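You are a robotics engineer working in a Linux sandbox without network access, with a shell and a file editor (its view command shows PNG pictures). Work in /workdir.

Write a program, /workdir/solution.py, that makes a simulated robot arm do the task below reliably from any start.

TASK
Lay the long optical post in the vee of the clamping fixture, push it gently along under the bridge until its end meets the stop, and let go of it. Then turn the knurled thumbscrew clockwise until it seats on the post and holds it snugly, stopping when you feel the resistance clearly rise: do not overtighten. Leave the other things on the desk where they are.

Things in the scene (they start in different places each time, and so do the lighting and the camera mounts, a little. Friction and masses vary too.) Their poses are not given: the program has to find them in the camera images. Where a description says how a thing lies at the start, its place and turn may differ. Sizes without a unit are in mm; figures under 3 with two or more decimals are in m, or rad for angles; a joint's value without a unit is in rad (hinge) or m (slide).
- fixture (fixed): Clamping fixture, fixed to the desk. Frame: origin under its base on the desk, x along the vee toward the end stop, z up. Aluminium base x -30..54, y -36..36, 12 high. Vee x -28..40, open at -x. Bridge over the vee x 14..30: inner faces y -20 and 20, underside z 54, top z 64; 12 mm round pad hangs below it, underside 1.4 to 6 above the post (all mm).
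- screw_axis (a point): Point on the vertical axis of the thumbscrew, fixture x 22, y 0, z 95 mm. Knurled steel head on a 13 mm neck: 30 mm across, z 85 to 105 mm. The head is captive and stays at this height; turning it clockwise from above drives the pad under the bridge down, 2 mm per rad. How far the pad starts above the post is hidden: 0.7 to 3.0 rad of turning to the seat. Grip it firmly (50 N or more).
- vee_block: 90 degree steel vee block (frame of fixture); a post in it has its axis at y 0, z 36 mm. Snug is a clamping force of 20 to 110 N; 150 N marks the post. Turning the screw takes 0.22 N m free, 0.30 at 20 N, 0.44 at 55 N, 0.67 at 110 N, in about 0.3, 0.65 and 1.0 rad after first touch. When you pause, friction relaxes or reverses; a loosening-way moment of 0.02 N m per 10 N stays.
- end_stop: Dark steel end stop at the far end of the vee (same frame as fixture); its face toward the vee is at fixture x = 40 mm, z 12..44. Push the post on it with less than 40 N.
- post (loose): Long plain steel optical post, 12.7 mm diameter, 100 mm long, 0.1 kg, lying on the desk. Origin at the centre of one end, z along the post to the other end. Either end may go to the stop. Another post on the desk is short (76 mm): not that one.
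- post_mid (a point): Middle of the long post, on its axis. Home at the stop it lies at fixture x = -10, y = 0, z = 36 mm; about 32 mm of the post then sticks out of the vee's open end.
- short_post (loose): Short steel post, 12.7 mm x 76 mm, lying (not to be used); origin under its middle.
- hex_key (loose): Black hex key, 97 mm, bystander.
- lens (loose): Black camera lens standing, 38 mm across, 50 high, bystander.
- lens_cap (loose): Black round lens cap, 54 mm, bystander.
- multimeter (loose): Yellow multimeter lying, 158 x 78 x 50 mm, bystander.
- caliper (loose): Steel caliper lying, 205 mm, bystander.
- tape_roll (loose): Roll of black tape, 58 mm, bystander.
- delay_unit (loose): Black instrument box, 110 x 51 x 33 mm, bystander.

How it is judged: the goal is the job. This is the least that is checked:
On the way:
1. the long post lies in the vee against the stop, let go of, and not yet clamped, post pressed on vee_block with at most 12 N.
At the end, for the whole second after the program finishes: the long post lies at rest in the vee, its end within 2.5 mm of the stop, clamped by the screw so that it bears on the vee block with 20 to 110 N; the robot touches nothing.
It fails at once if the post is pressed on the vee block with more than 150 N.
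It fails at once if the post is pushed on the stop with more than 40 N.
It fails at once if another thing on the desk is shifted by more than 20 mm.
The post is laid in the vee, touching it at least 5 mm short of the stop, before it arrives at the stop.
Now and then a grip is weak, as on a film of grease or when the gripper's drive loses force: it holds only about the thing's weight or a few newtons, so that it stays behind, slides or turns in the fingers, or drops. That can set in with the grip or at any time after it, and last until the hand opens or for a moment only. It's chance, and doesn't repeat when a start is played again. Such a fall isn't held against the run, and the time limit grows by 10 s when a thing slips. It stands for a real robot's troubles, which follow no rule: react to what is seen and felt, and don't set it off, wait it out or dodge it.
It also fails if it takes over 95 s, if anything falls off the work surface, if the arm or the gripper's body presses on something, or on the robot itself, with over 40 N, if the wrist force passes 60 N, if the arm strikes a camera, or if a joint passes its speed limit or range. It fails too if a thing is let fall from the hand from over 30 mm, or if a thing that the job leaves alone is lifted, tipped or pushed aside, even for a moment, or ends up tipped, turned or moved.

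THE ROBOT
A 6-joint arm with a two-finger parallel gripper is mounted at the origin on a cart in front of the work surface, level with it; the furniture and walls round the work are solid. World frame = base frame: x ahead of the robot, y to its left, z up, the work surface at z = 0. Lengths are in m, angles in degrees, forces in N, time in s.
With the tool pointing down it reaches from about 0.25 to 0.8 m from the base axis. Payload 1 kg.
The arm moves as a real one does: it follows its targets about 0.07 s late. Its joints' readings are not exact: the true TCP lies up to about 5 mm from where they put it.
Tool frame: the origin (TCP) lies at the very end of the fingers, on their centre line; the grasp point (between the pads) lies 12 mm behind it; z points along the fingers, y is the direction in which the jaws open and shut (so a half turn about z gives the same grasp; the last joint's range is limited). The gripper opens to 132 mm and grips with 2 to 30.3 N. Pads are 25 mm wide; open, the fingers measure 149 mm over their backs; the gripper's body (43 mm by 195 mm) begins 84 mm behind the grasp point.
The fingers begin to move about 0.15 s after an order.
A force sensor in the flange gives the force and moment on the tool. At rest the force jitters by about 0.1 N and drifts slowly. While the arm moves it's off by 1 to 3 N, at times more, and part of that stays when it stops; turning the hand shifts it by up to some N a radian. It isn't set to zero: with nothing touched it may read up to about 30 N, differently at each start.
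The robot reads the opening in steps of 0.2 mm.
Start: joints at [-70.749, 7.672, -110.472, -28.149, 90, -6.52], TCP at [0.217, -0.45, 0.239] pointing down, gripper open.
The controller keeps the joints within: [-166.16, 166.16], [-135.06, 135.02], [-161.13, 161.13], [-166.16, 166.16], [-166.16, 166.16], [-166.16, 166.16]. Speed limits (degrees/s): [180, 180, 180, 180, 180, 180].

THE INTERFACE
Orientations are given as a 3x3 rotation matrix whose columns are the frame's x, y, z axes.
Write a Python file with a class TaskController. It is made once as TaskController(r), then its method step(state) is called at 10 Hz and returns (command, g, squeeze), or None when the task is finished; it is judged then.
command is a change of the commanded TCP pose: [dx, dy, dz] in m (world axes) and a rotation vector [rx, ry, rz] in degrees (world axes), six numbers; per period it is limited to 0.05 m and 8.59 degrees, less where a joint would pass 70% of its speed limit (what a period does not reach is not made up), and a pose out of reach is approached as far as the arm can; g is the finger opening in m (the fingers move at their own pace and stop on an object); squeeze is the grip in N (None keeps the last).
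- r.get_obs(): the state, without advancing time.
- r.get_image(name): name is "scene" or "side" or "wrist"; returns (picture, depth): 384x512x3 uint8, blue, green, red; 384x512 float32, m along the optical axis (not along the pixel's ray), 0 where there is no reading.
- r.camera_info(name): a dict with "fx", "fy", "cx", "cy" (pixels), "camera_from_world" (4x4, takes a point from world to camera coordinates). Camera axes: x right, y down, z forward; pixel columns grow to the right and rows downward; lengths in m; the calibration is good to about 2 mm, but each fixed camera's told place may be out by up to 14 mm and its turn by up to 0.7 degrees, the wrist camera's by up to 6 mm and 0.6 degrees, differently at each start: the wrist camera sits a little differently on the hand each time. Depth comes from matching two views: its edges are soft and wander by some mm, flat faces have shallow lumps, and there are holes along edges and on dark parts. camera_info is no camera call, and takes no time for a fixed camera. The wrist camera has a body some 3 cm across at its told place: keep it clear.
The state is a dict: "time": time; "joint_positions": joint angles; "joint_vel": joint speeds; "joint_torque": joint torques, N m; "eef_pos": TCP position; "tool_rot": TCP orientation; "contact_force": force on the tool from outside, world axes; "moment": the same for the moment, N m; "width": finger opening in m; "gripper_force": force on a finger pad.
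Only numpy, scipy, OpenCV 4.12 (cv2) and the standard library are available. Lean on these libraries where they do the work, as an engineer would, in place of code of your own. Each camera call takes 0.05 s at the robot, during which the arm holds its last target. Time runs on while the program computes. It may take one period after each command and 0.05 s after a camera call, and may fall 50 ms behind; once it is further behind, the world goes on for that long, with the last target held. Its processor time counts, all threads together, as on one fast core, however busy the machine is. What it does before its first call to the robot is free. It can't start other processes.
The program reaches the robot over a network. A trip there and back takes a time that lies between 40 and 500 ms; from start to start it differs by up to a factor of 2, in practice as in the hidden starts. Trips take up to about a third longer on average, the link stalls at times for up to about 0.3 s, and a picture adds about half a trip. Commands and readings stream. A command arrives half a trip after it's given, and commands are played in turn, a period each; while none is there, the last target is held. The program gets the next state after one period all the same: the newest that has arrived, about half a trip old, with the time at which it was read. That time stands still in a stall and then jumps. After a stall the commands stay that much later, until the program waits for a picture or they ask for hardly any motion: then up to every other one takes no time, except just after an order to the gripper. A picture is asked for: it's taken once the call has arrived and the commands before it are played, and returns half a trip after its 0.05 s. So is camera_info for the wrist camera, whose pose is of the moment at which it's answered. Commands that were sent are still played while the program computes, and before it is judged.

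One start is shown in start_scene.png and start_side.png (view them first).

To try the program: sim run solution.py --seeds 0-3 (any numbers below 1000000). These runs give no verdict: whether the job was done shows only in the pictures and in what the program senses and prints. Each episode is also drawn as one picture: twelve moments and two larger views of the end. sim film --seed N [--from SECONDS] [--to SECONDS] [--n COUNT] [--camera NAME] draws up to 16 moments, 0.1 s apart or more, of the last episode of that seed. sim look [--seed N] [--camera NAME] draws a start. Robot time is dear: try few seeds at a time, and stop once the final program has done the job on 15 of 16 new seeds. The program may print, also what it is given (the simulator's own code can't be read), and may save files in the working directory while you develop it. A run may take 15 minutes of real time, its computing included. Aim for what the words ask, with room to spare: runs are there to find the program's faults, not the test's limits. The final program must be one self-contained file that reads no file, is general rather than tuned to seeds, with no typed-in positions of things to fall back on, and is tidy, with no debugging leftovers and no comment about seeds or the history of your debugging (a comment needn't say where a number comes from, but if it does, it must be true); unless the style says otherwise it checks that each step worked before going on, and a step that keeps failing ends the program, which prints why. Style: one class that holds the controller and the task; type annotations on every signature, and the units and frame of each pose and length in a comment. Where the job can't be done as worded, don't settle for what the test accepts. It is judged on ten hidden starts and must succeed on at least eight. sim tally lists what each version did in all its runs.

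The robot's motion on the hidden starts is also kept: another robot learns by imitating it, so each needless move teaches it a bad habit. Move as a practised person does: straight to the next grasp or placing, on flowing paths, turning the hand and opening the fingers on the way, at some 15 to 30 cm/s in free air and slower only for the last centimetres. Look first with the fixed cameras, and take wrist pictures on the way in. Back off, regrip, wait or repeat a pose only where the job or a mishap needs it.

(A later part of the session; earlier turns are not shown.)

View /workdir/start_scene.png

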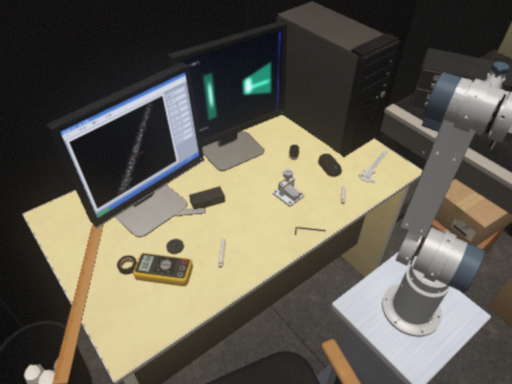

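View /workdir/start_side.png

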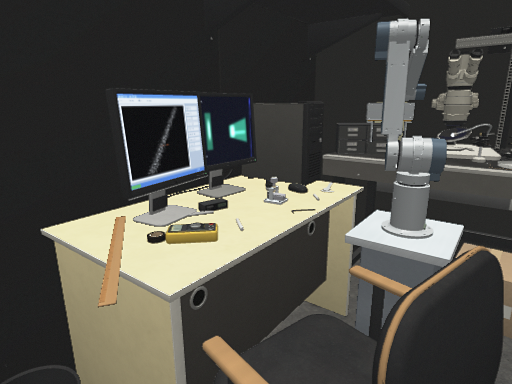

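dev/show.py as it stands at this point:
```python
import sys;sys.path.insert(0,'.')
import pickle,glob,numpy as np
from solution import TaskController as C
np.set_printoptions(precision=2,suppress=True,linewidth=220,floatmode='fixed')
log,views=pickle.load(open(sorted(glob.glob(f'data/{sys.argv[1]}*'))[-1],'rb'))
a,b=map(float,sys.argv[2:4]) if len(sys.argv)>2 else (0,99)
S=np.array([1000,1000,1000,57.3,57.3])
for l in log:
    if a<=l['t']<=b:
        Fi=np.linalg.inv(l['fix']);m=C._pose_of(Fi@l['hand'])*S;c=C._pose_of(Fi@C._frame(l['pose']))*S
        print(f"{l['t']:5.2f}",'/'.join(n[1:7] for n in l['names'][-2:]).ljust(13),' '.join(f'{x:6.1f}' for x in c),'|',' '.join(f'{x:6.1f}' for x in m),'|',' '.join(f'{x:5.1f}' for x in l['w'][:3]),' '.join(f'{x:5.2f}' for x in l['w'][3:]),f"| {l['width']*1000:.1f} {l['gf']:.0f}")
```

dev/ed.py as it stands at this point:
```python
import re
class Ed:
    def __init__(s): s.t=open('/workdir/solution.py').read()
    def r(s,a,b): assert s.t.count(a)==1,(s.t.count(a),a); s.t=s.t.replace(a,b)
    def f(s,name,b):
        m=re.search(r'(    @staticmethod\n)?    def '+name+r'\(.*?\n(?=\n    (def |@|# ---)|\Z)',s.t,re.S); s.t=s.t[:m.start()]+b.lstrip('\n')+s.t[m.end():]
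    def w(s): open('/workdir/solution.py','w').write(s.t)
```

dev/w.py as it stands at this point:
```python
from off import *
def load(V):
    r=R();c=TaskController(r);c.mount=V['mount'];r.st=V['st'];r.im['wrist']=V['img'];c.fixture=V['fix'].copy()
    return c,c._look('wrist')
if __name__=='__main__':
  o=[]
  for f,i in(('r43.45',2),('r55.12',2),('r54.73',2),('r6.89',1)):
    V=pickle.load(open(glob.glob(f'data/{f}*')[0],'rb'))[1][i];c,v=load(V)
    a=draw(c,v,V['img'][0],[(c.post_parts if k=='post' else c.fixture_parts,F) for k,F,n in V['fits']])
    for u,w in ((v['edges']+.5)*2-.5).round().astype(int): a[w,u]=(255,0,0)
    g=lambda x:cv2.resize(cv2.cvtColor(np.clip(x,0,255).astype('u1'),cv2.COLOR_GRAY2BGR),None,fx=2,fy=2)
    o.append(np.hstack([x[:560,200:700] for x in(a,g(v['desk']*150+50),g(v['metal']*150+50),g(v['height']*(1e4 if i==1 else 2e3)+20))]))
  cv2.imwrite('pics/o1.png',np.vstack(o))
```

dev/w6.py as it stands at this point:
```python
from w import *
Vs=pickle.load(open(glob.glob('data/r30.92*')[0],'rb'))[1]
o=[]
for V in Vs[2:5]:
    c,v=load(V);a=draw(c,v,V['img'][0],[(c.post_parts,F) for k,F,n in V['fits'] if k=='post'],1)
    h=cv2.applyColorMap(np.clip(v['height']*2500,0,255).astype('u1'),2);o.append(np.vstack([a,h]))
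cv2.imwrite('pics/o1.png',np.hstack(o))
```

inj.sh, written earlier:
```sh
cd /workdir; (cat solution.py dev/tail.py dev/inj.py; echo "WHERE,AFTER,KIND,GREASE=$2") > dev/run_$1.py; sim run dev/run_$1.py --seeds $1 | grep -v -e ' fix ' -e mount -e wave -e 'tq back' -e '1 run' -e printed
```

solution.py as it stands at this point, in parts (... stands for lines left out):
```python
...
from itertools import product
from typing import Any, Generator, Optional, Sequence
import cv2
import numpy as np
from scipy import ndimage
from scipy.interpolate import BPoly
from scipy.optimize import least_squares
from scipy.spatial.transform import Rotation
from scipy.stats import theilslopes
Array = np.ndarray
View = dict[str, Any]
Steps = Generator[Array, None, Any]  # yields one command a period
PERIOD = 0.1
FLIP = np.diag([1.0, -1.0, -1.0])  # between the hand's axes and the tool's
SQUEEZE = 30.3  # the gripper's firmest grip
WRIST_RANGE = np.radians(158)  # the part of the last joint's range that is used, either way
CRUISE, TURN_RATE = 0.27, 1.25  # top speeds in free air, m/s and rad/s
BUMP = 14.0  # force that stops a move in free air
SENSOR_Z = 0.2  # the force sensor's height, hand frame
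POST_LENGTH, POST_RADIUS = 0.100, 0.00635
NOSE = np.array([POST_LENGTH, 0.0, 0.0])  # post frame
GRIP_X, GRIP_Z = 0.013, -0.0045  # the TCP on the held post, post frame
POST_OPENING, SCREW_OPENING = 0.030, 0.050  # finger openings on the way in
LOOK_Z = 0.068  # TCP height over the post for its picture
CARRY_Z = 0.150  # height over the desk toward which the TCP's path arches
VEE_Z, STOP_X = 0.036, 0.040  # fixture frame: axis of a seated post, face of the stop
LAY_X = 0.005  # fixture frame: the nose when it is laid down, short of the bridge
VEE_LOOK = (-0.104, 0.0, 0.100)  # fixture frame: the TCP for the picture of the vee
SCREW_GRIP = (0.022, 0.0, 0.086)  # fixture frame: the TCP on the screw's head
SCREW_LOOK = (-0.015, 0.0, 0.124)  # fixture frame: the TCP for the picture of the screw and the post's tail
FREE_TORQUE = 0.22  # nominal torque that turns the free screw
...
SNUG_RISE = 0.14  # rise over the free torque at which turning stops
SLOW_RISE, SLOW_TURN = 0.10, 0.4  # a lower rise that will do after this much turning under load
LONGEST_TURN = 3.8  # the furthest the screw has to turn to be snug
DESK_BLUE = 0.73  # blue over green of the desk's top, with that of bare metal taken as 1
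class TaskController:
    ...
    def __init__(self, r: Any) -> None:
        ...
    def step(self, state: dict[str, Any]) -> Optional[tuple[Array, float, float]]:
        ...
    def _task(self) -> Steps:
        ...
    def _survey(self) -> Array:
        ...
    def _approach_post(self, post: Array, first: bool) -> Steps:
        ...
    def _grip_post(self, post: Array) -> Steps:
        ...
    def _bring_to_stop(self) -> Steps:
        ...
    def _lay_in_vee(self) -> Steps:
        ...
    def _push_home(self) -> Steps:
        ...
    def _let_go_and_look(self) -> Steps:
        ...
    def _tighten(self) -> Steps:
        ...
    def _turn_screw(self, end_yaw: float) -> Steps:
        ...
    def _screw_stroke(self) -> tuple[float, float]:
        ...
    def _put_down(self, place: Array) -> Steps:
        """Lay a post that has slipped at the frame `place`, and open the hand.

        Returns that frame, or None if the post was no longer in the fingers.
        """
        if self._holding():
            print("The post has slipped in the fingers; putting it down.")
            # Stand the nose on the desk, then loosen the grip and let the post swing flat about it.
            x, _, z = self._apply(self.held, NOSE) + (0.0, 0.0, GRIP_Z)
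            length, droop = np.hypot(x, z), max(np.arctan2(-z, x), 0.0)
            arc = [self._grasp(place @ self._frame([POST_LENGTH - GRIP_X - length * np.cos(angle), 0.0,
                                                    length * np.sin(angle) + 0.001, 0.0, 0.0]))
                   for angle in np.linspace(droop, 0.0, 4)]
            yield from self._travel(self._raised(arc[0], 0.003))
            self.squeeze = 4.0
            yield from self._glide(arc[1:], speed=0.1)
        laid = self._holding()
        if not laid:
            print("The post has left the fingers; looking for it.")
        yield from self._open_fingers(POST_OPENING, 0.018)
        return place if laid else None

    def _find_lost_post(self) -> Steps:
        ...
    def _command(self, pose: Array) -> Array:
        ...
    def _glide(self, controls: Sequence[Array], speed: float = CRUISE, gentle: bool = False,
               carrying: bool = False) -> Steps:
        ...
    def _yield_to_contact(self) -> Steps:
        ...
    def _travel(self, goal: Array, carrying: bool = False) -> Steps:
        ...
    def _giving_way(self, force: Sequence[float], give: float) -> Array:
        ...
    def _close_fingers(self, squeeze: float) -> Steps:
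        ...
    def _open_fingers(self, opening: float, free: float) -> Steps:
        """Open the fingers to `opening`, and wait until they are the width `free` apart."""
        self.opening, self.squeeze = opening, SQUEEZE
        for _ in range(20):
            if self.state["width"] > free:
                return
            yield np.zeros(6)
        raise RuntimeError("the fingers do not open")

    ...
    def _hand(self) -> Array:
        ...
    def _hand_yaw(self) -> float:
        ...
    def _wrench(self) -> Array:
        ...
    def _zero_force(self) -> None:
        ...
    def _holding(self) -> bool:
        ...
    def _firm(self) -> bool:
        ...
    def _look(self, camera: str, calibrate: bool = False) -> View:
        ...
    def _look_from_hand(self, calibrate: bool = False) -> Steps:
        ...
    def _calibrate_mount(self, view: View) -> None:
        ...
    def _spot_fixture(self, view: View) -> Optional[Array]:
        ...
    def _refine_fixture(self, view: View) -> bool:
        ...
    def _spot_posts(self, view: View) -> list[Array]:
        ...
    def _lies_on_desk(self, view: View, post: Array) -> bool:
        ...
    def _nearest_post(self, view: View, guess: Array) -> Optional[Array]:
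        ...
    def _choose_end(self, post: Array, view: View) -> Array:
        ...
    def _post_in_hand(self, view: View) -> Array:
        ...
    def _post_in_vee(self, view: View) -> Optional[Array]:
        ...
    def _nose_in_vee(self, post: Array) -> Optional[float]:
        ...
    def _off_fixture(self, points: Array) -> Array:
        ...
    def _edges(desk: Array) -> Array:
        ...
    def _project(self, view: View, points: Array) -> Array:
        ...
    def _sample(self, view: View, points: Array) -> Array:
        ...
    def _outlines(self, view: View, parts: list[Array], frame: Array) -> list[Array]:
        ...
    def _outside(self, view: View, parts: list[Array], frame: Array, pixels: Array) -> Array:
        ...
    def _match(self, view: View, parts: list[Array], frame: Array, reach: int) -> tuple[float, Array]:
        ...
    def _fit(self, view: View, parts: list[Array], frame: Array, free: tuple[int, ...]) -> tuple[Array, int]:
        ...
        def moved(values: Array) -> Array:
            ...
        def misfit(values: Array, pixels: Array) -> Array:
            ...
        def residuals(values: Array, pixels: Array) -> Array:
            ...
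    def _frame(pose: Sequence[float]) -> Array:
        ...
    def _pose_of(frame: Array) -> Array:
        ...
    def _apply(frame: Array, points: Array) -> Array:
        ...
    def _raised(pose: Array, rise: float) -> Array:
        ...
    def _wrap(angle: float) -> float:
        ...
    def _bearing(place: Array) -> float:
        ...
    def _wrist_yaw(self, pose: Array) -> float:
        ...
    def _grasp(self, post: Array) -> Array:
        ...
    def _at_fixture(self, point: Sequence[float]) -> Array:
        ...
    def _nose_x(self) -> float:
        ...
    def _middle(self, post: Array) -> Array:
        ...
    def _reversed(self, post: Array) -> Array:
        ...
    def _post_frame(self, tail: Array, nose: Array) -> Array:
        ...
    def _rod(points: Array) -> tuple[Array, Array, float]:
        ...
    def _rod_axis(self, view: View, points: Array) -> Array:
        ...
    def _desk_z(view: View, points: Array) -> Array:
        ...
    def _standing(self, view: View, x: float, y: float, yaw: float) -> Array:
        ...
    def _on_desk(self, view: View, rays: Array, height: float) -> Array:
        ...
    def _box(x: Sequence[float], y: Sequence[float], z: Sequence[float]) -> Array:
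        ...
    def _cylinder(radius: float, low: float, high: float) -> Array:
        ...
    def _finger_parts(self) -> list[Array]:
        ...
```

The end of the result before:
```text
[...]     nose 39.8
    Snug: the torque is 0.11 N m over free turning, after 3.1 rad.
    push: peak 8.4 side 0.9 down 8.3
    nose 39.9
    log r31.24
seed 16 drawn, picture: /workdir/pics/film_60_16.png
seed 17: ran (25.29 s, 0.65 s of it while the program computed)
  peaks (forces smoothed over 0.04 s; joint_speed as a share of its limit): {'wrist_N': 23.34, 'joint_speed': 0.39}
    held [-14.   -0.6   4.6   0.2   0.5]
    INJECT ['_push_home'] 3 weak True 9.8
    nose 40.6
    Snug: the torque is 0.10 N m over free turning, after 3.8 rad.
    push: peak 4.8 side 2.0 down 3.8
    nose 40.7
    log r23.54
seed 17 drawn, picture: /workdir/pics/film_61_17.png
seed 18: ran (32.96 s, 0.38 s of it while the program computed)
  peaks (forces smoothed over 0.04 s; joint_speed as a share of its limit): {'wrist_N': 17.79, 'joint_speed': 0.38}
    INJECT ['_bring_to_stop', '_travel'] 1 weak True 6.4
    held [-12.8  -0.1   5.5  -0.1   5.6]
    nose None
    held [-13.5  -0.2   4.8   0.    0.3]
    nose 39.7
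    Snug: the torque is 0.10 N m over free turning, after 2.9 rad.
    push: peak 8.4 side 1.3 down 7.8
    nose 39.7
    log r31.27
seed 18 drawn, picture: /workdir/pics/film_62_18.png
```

```bash
cd /workdir; python3 dev/show.py r34.33 16.4 20.5 | awk 'NR%2'; echo; python3 dev/show.py r31.32 4.6 7.4 | cut -c1-19,54-| awk 'NR%2';echo; python3 dev/show.py r31.32 19.6 23.2 | awk 'NR%2'; echo; python3 dev/show.py r31.24 6.7 12.2| cut -c1-19,54- | awk 'NR%2'; sim film --seed 16 --from 6.5 --to 13 --n 12 --camera side
```

```text
16.46 grip_p/close_  -66.0    0.4   31.5   -0.0   -0.0 |  -65.7    0.3   33.5    0.0   -0.2 |   0.0   0.0   0.0  0.00  0.00  0.00 | 30.0 0
16.66 grip_p/close_  -66.0    0.4   31.5   -0.0   -0.0 |  -66.0    0.4   31.4    0.0   -0.1 |   0.0   0.0   0.0  0.00  0.00  0.00 | 30.0 0
16.86 grip_p/close_  -66.0    0.4   31.5   -0.0   -0.0 |  -66.0   -0.1   31.5   -0.0   -0.1 |  -0.6  -2.1   0.7 -0.42  0.13 -0.08 | 10.9 30
17.06 push_h         -62.6   -0.3   31.2   -0.0   -0.0 |  -66.0   -0.1   31.5   -0.0   -0.1 |  -0.6  -2.2   0.8 -0.42  0.12 -0.08 | 10.9 30
17.26 push_h         -59.2   -0.5   31.1   -0.0   -0.0 |  -66.0   -0.0   31.5   -0.0   -0.1 |  -0.7  -2.9   1.0 -0.57  0.18 -0.11 | 10.9 30
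17.38 push_h         -55.8   -0.9   31.3   -0.0   -0.0 |  -66.0   -0.1   30.9   -0.1   -0.1 |  -3.3  -4.0   4.0 -0.79  0.57 -0.16 | 10.9 30
17.67 push_h         -61.0   -1.0   31.7   -0.0   -0.0 |  -61.0   -0.4   31.0   -0.1   -0.1 |  -7.3  -1.9   9.7 -0.39  1.28 -0.06 | 10.9 31
17.87 let_go/open_f  -61.0   -1.0   31.7   -0.0   -0.0 |  -57.4   -0.6   31.4   -0.0   -0.2 |  -8.5  -1.5  10.9 -0.28  1.40 -0.03 | 10.9 31
18.06 let_go/open_f  -61.0   -1.0   31.7   -0.0   -0.0 |  -56.3   -0.5   31.9   -0.0   -0.4 |   2.9  -5.4   5.7 -0.90 -0.50 -0.12 | 10.9 30
18.25 let_go/glide   -61.0   -1.0   36.1    0.0    0.0 |  -60.0    1.0   30.2    0.0   -0.2 |   0.0   0.0   0.0  0.00  0.00  0.00 | 22.4 0
18.46 let_go/glide   -60.9   -0.8   61.0    0.1    0.0 |  -61.1    1.3   29.7    0.1   -0.0 |   0.2  -0.5   0.5 -0.01 -0.01 -0.00 | 49.3 0
18.67 let_go/glide   -58.3   -0.5  107.0    4.1    0.0 |  -61.2    1.1   34.2    0.1   -0.0 |  -0.1  -0.3   0.0 -0.01 -0.01  0.00 | 50.0 0
18.86 let_go/glide   -49.3   -0.3  128.1   17.8    0.1 |  -62.7    1.3   55.5    0.2    0.2 |  -0.1  -0.1  -0.1 -0.02 -0.02 -0.00 | 50.0 0
19.07 let_go/glide   -40.2   -0.2  132.4   31.5    0.2 |  -62.1    1.4   99.4    4.0    0.3 |  -0.0  -0.4  -0.1  0.00  0.01 -0.00 | 50.0 0
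19.26 let_go/glide   -31.2   -0.1  132.5   45.2    0.3 |  -52.3   -0.9  127.2   16.0   -0.1 |   0.5  -1.4   0.6  0.00 -0.00  0.00 | 50.0 0
19.46 let_go/glide   -23.3   -0.0  130.6   57.1    0.3 |  -43.6   -1.8  134.4   29.6   -0.1 |  -0.2  -1.2   0.4  0.00 -0.01  0.01 | 50.0 0
19.65 let_go/glide   -18.1    0.0  128.1   65.1    0.3 |  -35.1   -1.9  134.9   42.7    0.1 |  -0.3  -1.4   0.1  0.02 -0.00  0.01 | 50.0 0
19.87 let_go/glide   -15.3    0.0  125.4   69.2    0.4 |  -26.3   -1.9  133.1   55.8    0.2 |   0.0  -1.8  -0.0  0.01 -0.00  0.02 | 50.0 0
20.07 let_go/look_f  -15.0    0.0  124.0   69.7    0.4 |  -20.8   -2.0  130.6   64.1    0.2 |   0.4  -1.5  -0.0  0.01 -0.00  0.01 | 50.0 0

 4.66 grip_p/close_5 | -101.9 -122.5    2.1  -15.4    0.3 |   0.2   0.1   0.1  0.00 -0.00 -0.00 | 27.1 0
 4.86 travel/glide 5 | -101.9 -122.6    2.1  -15.4    0.3 |   0.0   0.0   0.0  0.00  0.00  0.00 | 11.9 30
 5.05 travel/glide 5 | -101.9 -122.5    2.2  -15.4    0.4 |   0.5  -0.5  -0.5  0.02 -0.04 -0.00 | 12.6 4
 5.24 put_do/open_f5 | -100.8 -122.9   16.6  -15.4    0.3 |   0.4  -0.1  -0.2  0.00  0.04 -0.01 | 1.9 0
 5.46 put_do/open_f5 |  -99.9 -123.1   26.8  -15.4    0.1 |   0.0  -0.1  -0.2  0.01  0.03 -0.01 | 0.5 0
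 5.65 find_l/glide 5 | -101.4 -122.6   26.0  -15.4    0.3 |   0.0   0.0   0.0  0.00  0.00 -0.00 | 20.9 0
 5.85 find_l/glide 3 | -102.0 -122.4   25.9  -15.4    0.4 |  -0.1  -0.3  -0.5  0.01 -0.01 -0.00 | 29.8 0
 6.05 find_l/glide 2 | -102.5 -122.1   38.4  -15.4    0.4 |  -0.3   0.4   0.2 -0.00 -0.01  0.00 | 30.0 0
 6.26 find_l/look_f1 | -102.3 -122.0   62.0  -15.4    0.0 |   0.4   0.0   0.7 -0.00  0.00 -0.00 | 30.0 0
 6.57 travel/glide 1 | -102.8 -121.8   68.5  -15.4    0.1 |  -0.1  -0.1  -0.0 -0.00  0.00  0.01 | 30.0 0
 6.86 travel/glide 1 | -101.8 -122.1   69.1  -15.4    0.0 |  -0.2   0.1   0.3  0.00 -0.01  0.01 | 30.0 0
 7.05 grip_p/glide 2 | -114.7 -117.3   75.5  -15.7    0.0 |   0.0   0.0   0.0  0.00  0.00  0.00 | 30.0 0

19.62 grip_p/glide   -56.7   -0.1   46.4   -0.0   -0.0 |  -54.6   -0.3   63.7    0.0   -0.3 |   0.9  -0.9   0.6  0.00  0.01 -0.01 | 30.0 0
19.82 grip_p/glide   -56.6   -0.0   37.2   -0.0   -0.0 |  -56.0   -0.2   48.6   -0.0   -0.2 |   0.5  -0.5   0.8 -0.01  0.01 -0.00 | 30.0 0
20.01 grip_p/glide   -56.6   -0.0   32.4   -0.0   -0.0 |  -56.3   -0.1   39.2   -0.0   -0.2 |   0.7  -1.3   0.6 -0.01  0.02 -0.01 | 30.0 0
20.23 grip_p/close_  -56.6   -0.0   31.5   -0.0   -0.0 |  -56.5   -0.1   33.0   -0.0   -0.1 |   0.0   0.0   0.0  0.00  0.00  0.00 | 30.0 0
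20.42 grip_p/close_  -56.6   -0.0   31.5   -0.0   -0.0 |  -56.5   -0.1   31.5   -0.0   -0.1 |   0.0   0.0   0.0  0.00  0.00  0.00 | 30.0 0
20.62 grip_p/close_  -56.6   -0.0   31.5   -0.0   -0.0 |  -56.4   -0.0   31.7   -0.0   -0.2 |  -0.6   1.6   1.5  0.42  0.02  0.08 | 11.9 30
20.82 push_h         -53.0    0.2   31.4   -0.0   -0.0 |  -56.4   -0.1   31.6   -0.0   -0.2 |  -0.2   0.9   0.5  0.30  0.03  0.04 | 12.1 16
21.02 push_h         -49.6    0.3   31.3   -0.0   -0.0 |  -56.1   -0.0   30.1   -0.0    0.1 |  -1.7   2.4   0.8  0.51  0.17  0.08 | 12.4 15
21.23 push_h         -47.8    0.6   31.1   -0.0   -0.0 |  -50.9   -0.5   30.8   -0.1   -0.1 |  -1.1   2.3   0.6  0.48  0.15  0.06 | 12.4 15
21.43 push_h         -47.0    0.8   31.1   -0.0   -0.0 |  -48.3   -0.6   30.9   -0.1   -0.1 |  -0.9   1.1   0.6  0.29  0.08  0.03 | 12.4 15
21.62 push_h         -46.2    0.9   30.9   -0.0   -0.0 |  -47.5    0.1   30.9   -0.1   -0.1 |  -0.5   0.1   0.3  0.16  0.02  0.02 | 12.4 15
21.82 push_h         -45.4    0.9   30.7   -0.0   -0.0 |  -46.7    0.6   30.6   -0.0   -0.1 |  -0.6  -0.1  -0.4  0.08  0.03  0.02 | 12.4 15
22.02 push_h         -44.6    0.9   30.5   -0.0   -0.0 |  -45.8    0.7   30.6   -0.0   -0.1 |  -0.9  -0.6  -0.2 -0.01  0.03  0.02 | 12.4 15
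22.22 push_h         -43.8    0.9   30.4   -0.0   -0.0 |  -45.1    0.7   30.4   -0.0   -0.1 |  -2.0  -1.0   0.4 -0.07  0.16  0.02 | 12.4 15
22.43 push_h         -43.0    0.8   30.2   -0.0   -0.0 |  -44.3    0.7   30.2   -0.0   -0.1 |  -1.7  -1.4   0.5 -0.11  0.20  0.01 | 12.4 15
22.62 push_h         -42.2    0.8   30.1   -0.0   -0.0 |  -43.5    0.7   30.0   -0.0   -0.1 |  -1.8  -1.0   0.5 -0.11  0.19  0.02 | 12.4 15
22.82 let_go/open_f  -41.8    0.8   30.0   -0.0   -0.0 |  -42.6    0.7   29.9   -0.0   -0.1 |  -1.8  -0.8   0.3 -0.09  0.20  0.02 | 12.4 15
23.02 let_go/open_f  -41.8    0.8   30.0   -0.0   -0.0 |  -42.0    0.7   29.9    0.0   -0.1 |  -1.9  -0.5   0.2 -0.06  0.17  0.02 | 12.4 15

 6.75 travel/glide 3 |  -59.4  223.4   41.8   61.2    0.4 |  -0.7  -0.2  -1.1 -0.00  0.02  0.00 | 11.9 30
 6.95 travel/glide 3 |  -59.9  216.1   92.2   58.7    0.0 |   0.2  -0.0   1.0  0.02 -0.02  0.01 | 11.9 30
 7.14 travel/glide 3 |  -65.5  184.7  128.8   49.8   -0.3 |   1.5   1.7   0.5  0.03 -0.12 -0.00 | 12.6 2
 7.33 bring_/look_f2 |  -75.8  137.2  141.6   37.2   -0.1 |  -0.1   1.5   1.7  0.04  0.08 -0.02 | 12.4 2
 7.82 travel/glide 3 |  -83.0  101.8  145.8   27.6   -0.0 |  -0.5   0.1   0.0 -0.01 -0.00  0.00 | 11.2 30
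 7.94 travel/glide 3 |  -83.4  101.6  145.5   27.6    0.1 |  -0.2  -0.4  -0.3 -0.03  0.00 -0.00 | 11.2 30
 8.22 travel/glide 3 |  -80.1  112.9  148.1   29.6    0.1 |  -1.7  -1.2   0.4 -0.07  0.12 -0.00 | 11.2 30
 8.42 travel/glide 3 |  -69.8  142.7  148.5   34.7    0.1 |  -1.0  -0.5   0.2 -0.01  0.01  0.00 | 11.2 30
 8.61 travel/glide 4 |  -54.9  188.3  147.3   42.3    0.2 |   0.6   0.2   0.8 -0.02 -0.00  0.01 | 11.2 30
 8.82 travel/glide 4 |  -37.4  241.2  143.4   51.2    0.2 |  -0.0  -1.7   0.2 -0.04 -0.01  0.02 | 11.2 30
 9.03 travel/glide 4 |  -23.5  282.9  133.8   58.1    0.1 |   1.4  -0.1   0.6 -0.02 -0.04  0.01 | 11.2 30
 9.22 put_do/glide 4 |  -18.7  299.8  111.8   61.0    0.4 |   0.0   0.0   0.0  0.00  0.00  0.00 | 11.2 30
 9.42 put_do/glide 4 |  -16.8  301.9   97.2   61.3    0.1 |   0.2  -0.4   0.1 -0.01  0.02  0.00 | 11.2 30
 9.61 put_do/glide 4 |  -19.7  299.8   91.2   61.4    0.1 |   1.2  -0.1   7.9  0.02 -0.12 -0.00 | 12.1 4
 9.82 put_do/glide 4 |  -28.2  286.4   84.9   61.6   -0.1 |  -0.6  -1.1   4.8 -0.10  0.11  0.01 | 12.6 4
10.01 put_do/glide 4 |  -36.0  271.6   74.9   61.5   -0.1 |  -0.9  -0.3   3.2 -0.09  0.22 -0.00 | 12.9 4
10.22 put_do/glide 4 |  -45.3  255.6   60.6   61.5    0.2 |  -0.8   0.6  -3.7  0.06 -0.01 -0.00 | 12.4 4
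10.42 put_do/glide 4 |  -50.2  244.3   48.2   61.4    0.0 |  -0.1   0.4  -2.5  0.02 -0.01  0.00 | 12.4 4
10.62 put_do/glide 4 |  -55.5  234.5   30.6   61.4    0.1 |  -0.5  -0.5  -1.1 -0.00 -0.00  0.00 | 12.4 4
10.82 put_do/open_f4 |  -58.9  227.6   13.2   61.4    0.1 |   0.1   0.5  -0.6  0.02 -0.05 -0.01 | 12.4 4
11.02 put_do/open_f4 |  -59.9  224.5    3.4   61.3    0.2 |  -0.4   0.7   1.1  0.11 -0.10  0.01 | 11.9 30
11.22 travel/glide 4 |  -59.6  224.3    3.3   61.3    0.2 |   0.0   0.0   0.0  0.00  0.00  0.00 | 26.4 0
11.42 travel/glide 4 |  -59.6  224.2    3.3   61.3    0.2 |  -0.1   0.1  -0.3  0.00  0.01 -0.00 | 30.0 0
11.62 travel/glide 4 |  -61.3  223.0    4.3   61.3    0.6 |  -0.3   0.4  -1.4  0.01  0.01  0.00 | 30.0 0
11.82 travel/glide 5 |  -60.5  223.7   31.1   61.3    0.4 |  -0.0  -0.1  -0.0  0.00  0.02 -0.01 | 30.0 0
12.00 approa/look_f5 |  -60.4  223.1   61.0   61.3    0.1 |  -0.0   0.7   0.3  0.01  0.00 -0.00 | 30.0 0
picture: /workdir/pics/part_1_16.png
```

```bash
cd /workdir; cat > dev/p9.py <<'E'
from ed import Ed
e=Ed()
e.r("self._raised(arc[0], 0.003))","self._raised(arc[0], 0.003 + 0.012 * np.sin(droop)))")
e.r("self.opening, self.squeeze = opening, SQUEEZE","self.opening = opening")
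e.w()
E
python3 dev/p9.py; sed -i 's/-e " post " -e "hand " //' dev/inj.sh
bash dev/inj.sh 19 "['_push_home'],4,'drop',False"; bash dev/inj.sh 20 "['_push_home'],5,'drop',False"; bash dev/inj.sh 16 "['_bring_to_stop','_travel'],8,'blip',False"; bash dev/inj.sh 21 "['_turn_screw'],3,'weak',False"
```

```text
seed 19: ran (23.55 s, 0.48 s of it while the program computed)
  peaks (forces smoothed over 0.04 s; joint_speed as a share of its limit): {'wrist_N': 29.21, 'joint_speed': 0.36}
    4.5 post [504.2 278.2  12.6 -24.9  -0.1] 385
    8.9 post [494.6 -69.8 112.6  18.6   0.3] 286
    held [-13.9  -0.4   4.7   0.1   0.5]
    INJECT ['_push_home'] 4 drop False 11.5
    13.8 post [560.4 -45.9  41.9  18.3  -0.4] 91
    nose 53.2
    Snug: the torque is 0.36 N m over free turning, after 3.8 rad.
    push: peak 1.3 side 1.2 down 4.2
    22.1 post [566.  -44.6  43.   18.2   0.1] 30
    nose None
    hand 4.08 slip 0.25 ecc [1.2 0.1] gripF [ 0. -3. -3.] maxF 36
    log r21.74
seed 19 drawn, picture: /workdir/pics/film_63_19.png
seed 20: ran (22.47 s, 0.55 s of it while the program computed)
  peaks (forces smoothed over 0.04 s; joint_speed as a share of its limit): {'wrist_N': 18.75, 'joint_speed': 0.37}
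    4.4 post [564.1 298.2  11.1  48.1   0.1] 373
    9.3 post [484.  -98.8 110.9  19.3   0. ] 301
    held [-12.5  -0.    5.1  -0.2   0.2]
    INJECT ['_push_home'] 5 drop False 11.7
    13.9 post [554.9 -77.1  40.1  20.1   0.2] 92
    nose 53.5
    Snug: the torque is 0.37 N m over free turning, after 3.1 rad.
    push: peak 1.3 side 0.8 down 3.7
    21.1 post [560.  -75.4  39.9  20.1  -0.7] 45
    nose 57.6
    hand 3.32 slip 0.19 ecc [-0.1  0. ] gripF [ 0. -2. -2.] maxF 22
    log r20.73
seed 20 drawn, picture: /workdir/pics/film_64_20.png
seed 16: ran (33.0 s, 0.49 s of it while the program computed)
  peaks (forces smoothed over 0.04 s; joint_speed as a share of its limit): {'wrist_N': 16.64, 'joint_speed': 0.38}
    4.5 post [440.  309.6  11.3  55.   -0.1] 389
    INJECT ['_bring_to_stop', '_travel'] 8 blip False 6.8
    held [ 0.   0.  17.5  0.  90. ]
    The post has slipped in the fingers; putting it down.
    12.5 post [440.4 309.6  11.2  55.3  -0.1] 373
    16.5 post [366.8 104.  109.1  -6.    0.1] 294
    held [-12.8  -0.4   5.1   0.1   0.4]
    24.3 post [424.6  94.5  39.8  -5.6  -0.3] 108
    nose 39.9
    Snug: the torque is 0.10 N m over free turning, after 3.0 rad.
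    push: peak 8.9 side 1.5 down 9.0
    31.6 post [423.6  95.1  40.4  -5.4   0. ] 103
    nose 40.0
    hand 3.08 slip 0.16 ecc [ 0.5 -0. ] gripF [-1. 10. 14.] maxF 17
    log r31.23
seed 16 drawn, picture: /workdir/pics/film_65_16.png
seed 21: ran (25.7 s, 0.42 s of it while the program computed)
  peaks (forces smoothed over 0.04 s; joint_speed as a share of its limit): {'wrist_N': 30.3, 'joint_speed': 0.42}
    4.2 post [521.3 250.8  12.5 -51.4   0.2] 360
    8.6 post [325.3 -90.3 109.3   4.6   0.1] 248
    held [-14.5  -0.7   4.9   0.4   0.5]
    16.0 post [387.5 -83.3  40.7   4.6  -0.6] 142
    nose 40.0
    INJECT ['_turn_screw'] 3 weak False 18.0
    The fingers slip on the screw; gripping again.
    Snug: the torque is 0.10 N m over free turning, after 2.3 rad.
    push: peak 9.4 side 1.2 down 10.5
    24.3 post [385.7 -83.9  41.5   4.6   0.1] 105
    nose 40.4
    hand 2.77 slip 0.25 ecc [1.  0.2] gripF [-2. 17. 25.] maxF 34
    log r23.96
seed 21 drawn, picture: /workdir/pics/film_66_21.png
```

```bash
cd /workdir; cat > dev/w6.py <<'E'
from w import *
o=[]
for f in('r21.74','r20.73'):
    V=pickle.load(open(glob.glob(f'data/{f}*')[0],'rb'))[1][3]
    c,v=load(V);c._refine_fixture(v);P=c._spot_posts(v);S=np.array([1000,1000,1000,57.3,57.3])
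    print([c._pose_of(np.linalg.inv(c.fixture)@p)*S for p in P]);q=c._nearest_post(v,P[0]) if P else None;print(c._post_in_vee(v))
    a=draw(c,v,V['img'][0],[(c.post_parts,q)],2)
    h=cv2.resize(cv2.applyColorMap(np.clip(v['height']*4000,0,255).astype('u1'),2),None,fx=2,fy=2);o.append(np.vstack([a[100:600,100:900],h[100:600,100:900]]))
cv2.imwrite('pics/o1.png',np.hstack(o))
E
python3 dev/w6.py
```

View /workdir/pics/o1.png

```text
[array([-22.1717, -23.1934,   9.4129,  45.6605, -49.8722]), array([-85.4051,   0.3454,  17.6914,  -0.9093, -17.5159]), array([ 35.7775, -22.8504,  12.6804, 120.9759, -65.921 ])]
[[ 0.9493 -0.3143 -0.0041  0.5604]
 [ 0.3143  0.9493 -0.0094 -0.0459]
 [ 0.0069  0.0077  0.9999  0.0419]
 [ 0.      0.      0.      1.    ]]
[array([-88.5662,  -1.0356,  17.5571,   1.1902, -16.953 ]), array([ 36.2905, -20.3655,   9.8135, 113.7084, -66.0774])]
[[ 0.939  -0.344   0.0025  0.5549]
 [ 0.344   0.939   0.0017 -0.0771]
 [-0.0029 -0.0008  1.      0.0401]
 [ 0.      0.      0.      1.    ]]
```

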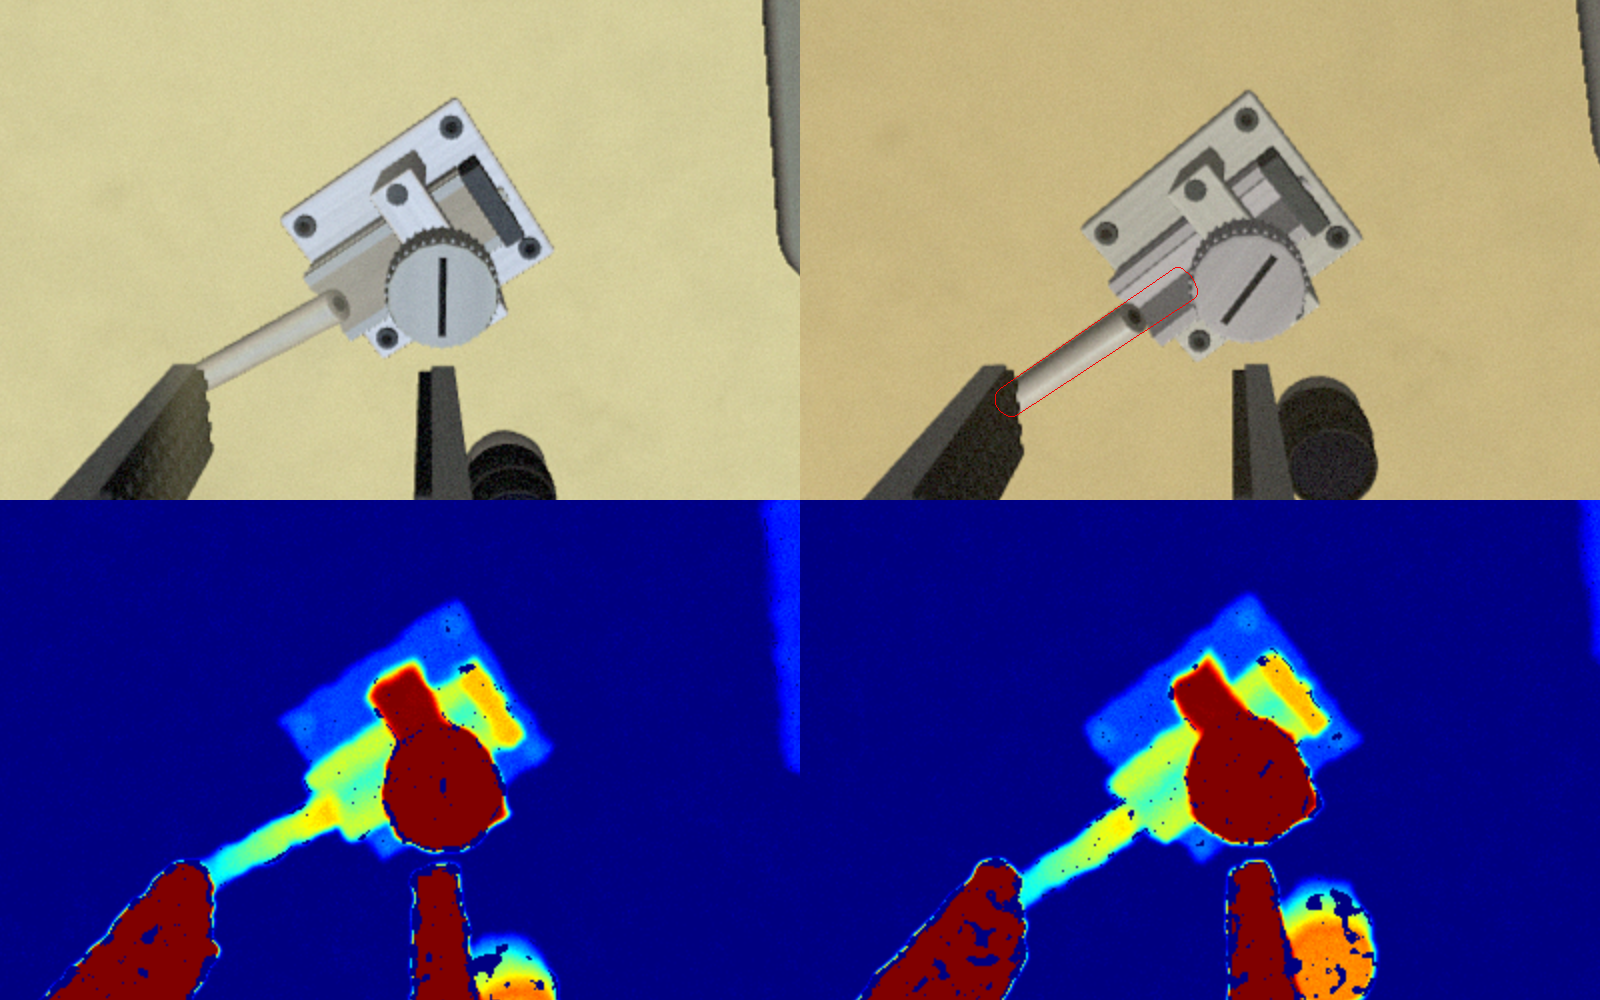

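```bash
cd /workdir; cat > dev/p10.py <<'E'
from ed import Ed
e=Ed()
e.f('_post_in_vee','''
    def _post_in_vee(self, view: View) -> Optional[Array]:
        """The post's frame if a wrist picture shows it seated in the vee, else None."""
        points = view["points"][(view["metal"] > 0.3) & (view["height"] > 0.025)]
        x, y, z = self._apply(np.linalg.inv(self.fixture), points).T
        crest = x[(abs(y) < 0.003) & (abs(z - VEE_Z - POST_RADIUS) < 0.0025) & (x > -0.09) & (x < -0.005)]
        # Seated, its crest is level from the overhang to well inside the vee.
        if np.mean(np.histogram(crest, 10, (-0.056, -0.006))[0] > 5) < 0.8:
            return None
        guess = self.fixture @ self._frame([np.percentile(crest, 1), 0.0, VEE_Z, 0.0, 0.0])
        post, support = self._fit(view, self.post_parts, guess, (0, 1))
        nose_x = self._nose_in_vee(post)
        return post if support > 30 and nose_x is not None and nose_x < STOP_X + 0.003 else None
''')
e.f('_spot_posts','''
    def _spot_posts(self, view: View) -> list[Array]:
        """Frames of the free metal rods in view that may be the long post, the likeliest first."""
        wrist = view["camera"] == "wrist"
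        mask = view["metal"] > 0.4
        if wrist:  # only its depth is good enough to part the post from what it touches
            mask &= (view["height"] > 0.003) & (view["height"] < 0.07)
            mask[mask] = self._off_fixture(view["points"][mask])
            mask = cv2.morphologyEx(mask.astype(np.uint8), cv2.MORPH_CLOSE, np.ones((5, 5))) > 0
        blobs = ndimage.label(mask)[0]
        found = []
        for label, box in enumerate(ndimage.find_objects(blobs), 1):
            blob = blobs[box] == label
            if not 40 < np.count_nonzero(blob) < 6000:
                continue
            top = np.percentile(view["height"][box][blob], 90) if wrist else 2 * POST_RADIUS
            leaning = top > 0.018
            points = (view["points"][box][blob & view["valid"][box]] if leaning
                      else self._on_desk(view, view["rays"][box][blob], POST_RADIUS))
            tail, nose, width = self._rod(points)
            length = np.linalg.norm(nose - tail)
            if top < 0.008 or not (0.006 < width < 0.019 and (0.05 if leaning else 0.088) < length < 0.113):
                continue
            if leaning:
                ends = self._rod_axis(view, points)
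                tail, nose = ends[np.argsort(ends[:, 2])]
                hidden = tail[2] - self._desk_z(view, tail) > POST_RADIUS + 0.005  # its lower end is out of sight
                shift = hidden * (np.linalg.norm(nose - tail) - POST_LENGTH)
            else:
                shift = (length - POST_LENGTH) / 2
            post = self._post_frame(tail, nose) @ self._frame([shift, 0.0, 0.0, 0.0, 0.0])
            reachable = 0.25 < np.linalg.norm(post[:2, 3]) < 0.8 and abs(post[2, 0]) < 0.6
            if reachable and (wrist or self._lies_on_desk(view, post)):
                found.append((abs(length - POST_LENGTH), label, post))
        return [post for _, _, post in sorted(found)]
''')
e.w()
E
python3 dev/p10.py; cat > dev/w7.py <<'E'
from w import *
import os
for f in sorted(glob.glob('data/r*'),key=os.path.getmtime)[14:]:
    log,Vs=pickle.load(open(f,'rb'));o=[]
    for V in Vs[:-1]:
        if V['cam']=='wrist' and V['st']['width']>.045:
            c,v=load(V);c._refine_fixture(v);p=c._post_in_vee(v);o.append(None if p is None else round(float(c._nose_in_vee(p))*1000,1))
    print(f[5:11],o,end='; ')
E
python3 dev/w7.py; echo; bash dev/inj.sh 19 "['_push_home'],4,'drop',False"; bash dev/inj.sh 20 "['_push_home'],5,'drop',False"
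```

```text
r28.21 [40.3]; r24.42 [39.9]; r24.47 [39.7]; r25.13 [39.7]; r25.89 [40.3]; r25.41 [None]; r27.49 [39.9]; r25.28 [40.0]; r30.92 [40.5]; r33.69 [None, None, 40.1]; r22.87 [39.9]; r29.23 [40.4]; r30.61 [40.4]; r34.33 [21.0, 27.0, 39.9]; r31.32 [30.4, 40.0]; r31.24 [39.8]; r23.54 [40.6]; r31.27 [39.7]; r21.74 [None]; r20.73 [None]; r31.23 [39.9]; r23.96 [40.0]; 
seed 19: ran (35.17 s, 0.52 s of it while the program computed)
  peaks (forces smoothed over 0.04 s; joint_speed as a share of its limit): {'wrist_N': 29.73, 'joint_speed': 0.59}
    4.5 post [504.4 278.2  12.8 -24.8  -0.2] 386
    8.8 post [495.  -69.7 112.4  18.6   0.1] 286
    held [-13.8  -0.4   4.2   0.    0.3]
    INJECT ['_push_home'] 4 drop False 11.3
    nose None
    The post is not at the stop; taking it again.
    nose None
    16.1 post [496.  -69.3  12.4  18.1 -19.2] 297
    19.6 post [489.9 -71.3 108.4  18.    0.2] 296
    held [-16.1   0.    4.2  -0.2   0.3]
    26.8 post [548.9 -50.4  41.8  18.4  -0.4] 135
    nose 40.4
    Snug: the torque is 0.11 N m over free turning, after 2.5 rad.
    push: peak 10.4 side 2.6 down 8.9
    33.8 post [548.5 -53.3  42.5  18.3  -0.3] 103
    nose 40.6
    hand 2.61 slip 0.01 ecc [1.5 0.1] gripF [-1.  5.  6.] maxF 36
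    log r33.34
seed 19 drawn, picture: /workdir/pics/film_67_19.png
seed 20: ran (33.79 s, 0.48 s of it while the program computed)
  peaks (forces smoothed over 0.04 s; joint_speed as a share of its limit): {'wrist_N': 17.1, 'joint_speed': 0.53}
    4.4 post [564.1 298.4  11.2  48.1   0.1] 372
    9.3 post [483.8 -98.6 111.2  19.2   0.2] 301
    held [-12.5  -0.    5.2  -0.2   0.4]
    INJECT ['_push_home'] 5 drop False 11.7
    nose None
    The post is not at the stop; taking it again.
    nose None
    15.9 post [ 482.  -103.9    9.2   19.8  -17.8] 326
    19.4 post [ 489.3 -102.6  109.4   19.8    0.4] 299
    held [-12.1   0.1   4.9  -0.2   0.6]
    26.3 post [542.6 -82.4  40.2  20.1   0.2] 138
    nose 39.9
    Snug: the torque is 0.11 N m over free turning, after 1.8 rad.
    push: peak 8.4 side 2.0 down 8.0
    32.4 post [542.1 -80.6  40.3  20.1  -0.3] 119
    nose 39.8
    hand 1.96 slip 0.0 ecc [-0.   0.1] gripF [-0.  4.  5.] maxF 16
    log r31.98
seed 20 drawn, picture: /workdir/pics/film_68_20.png
```

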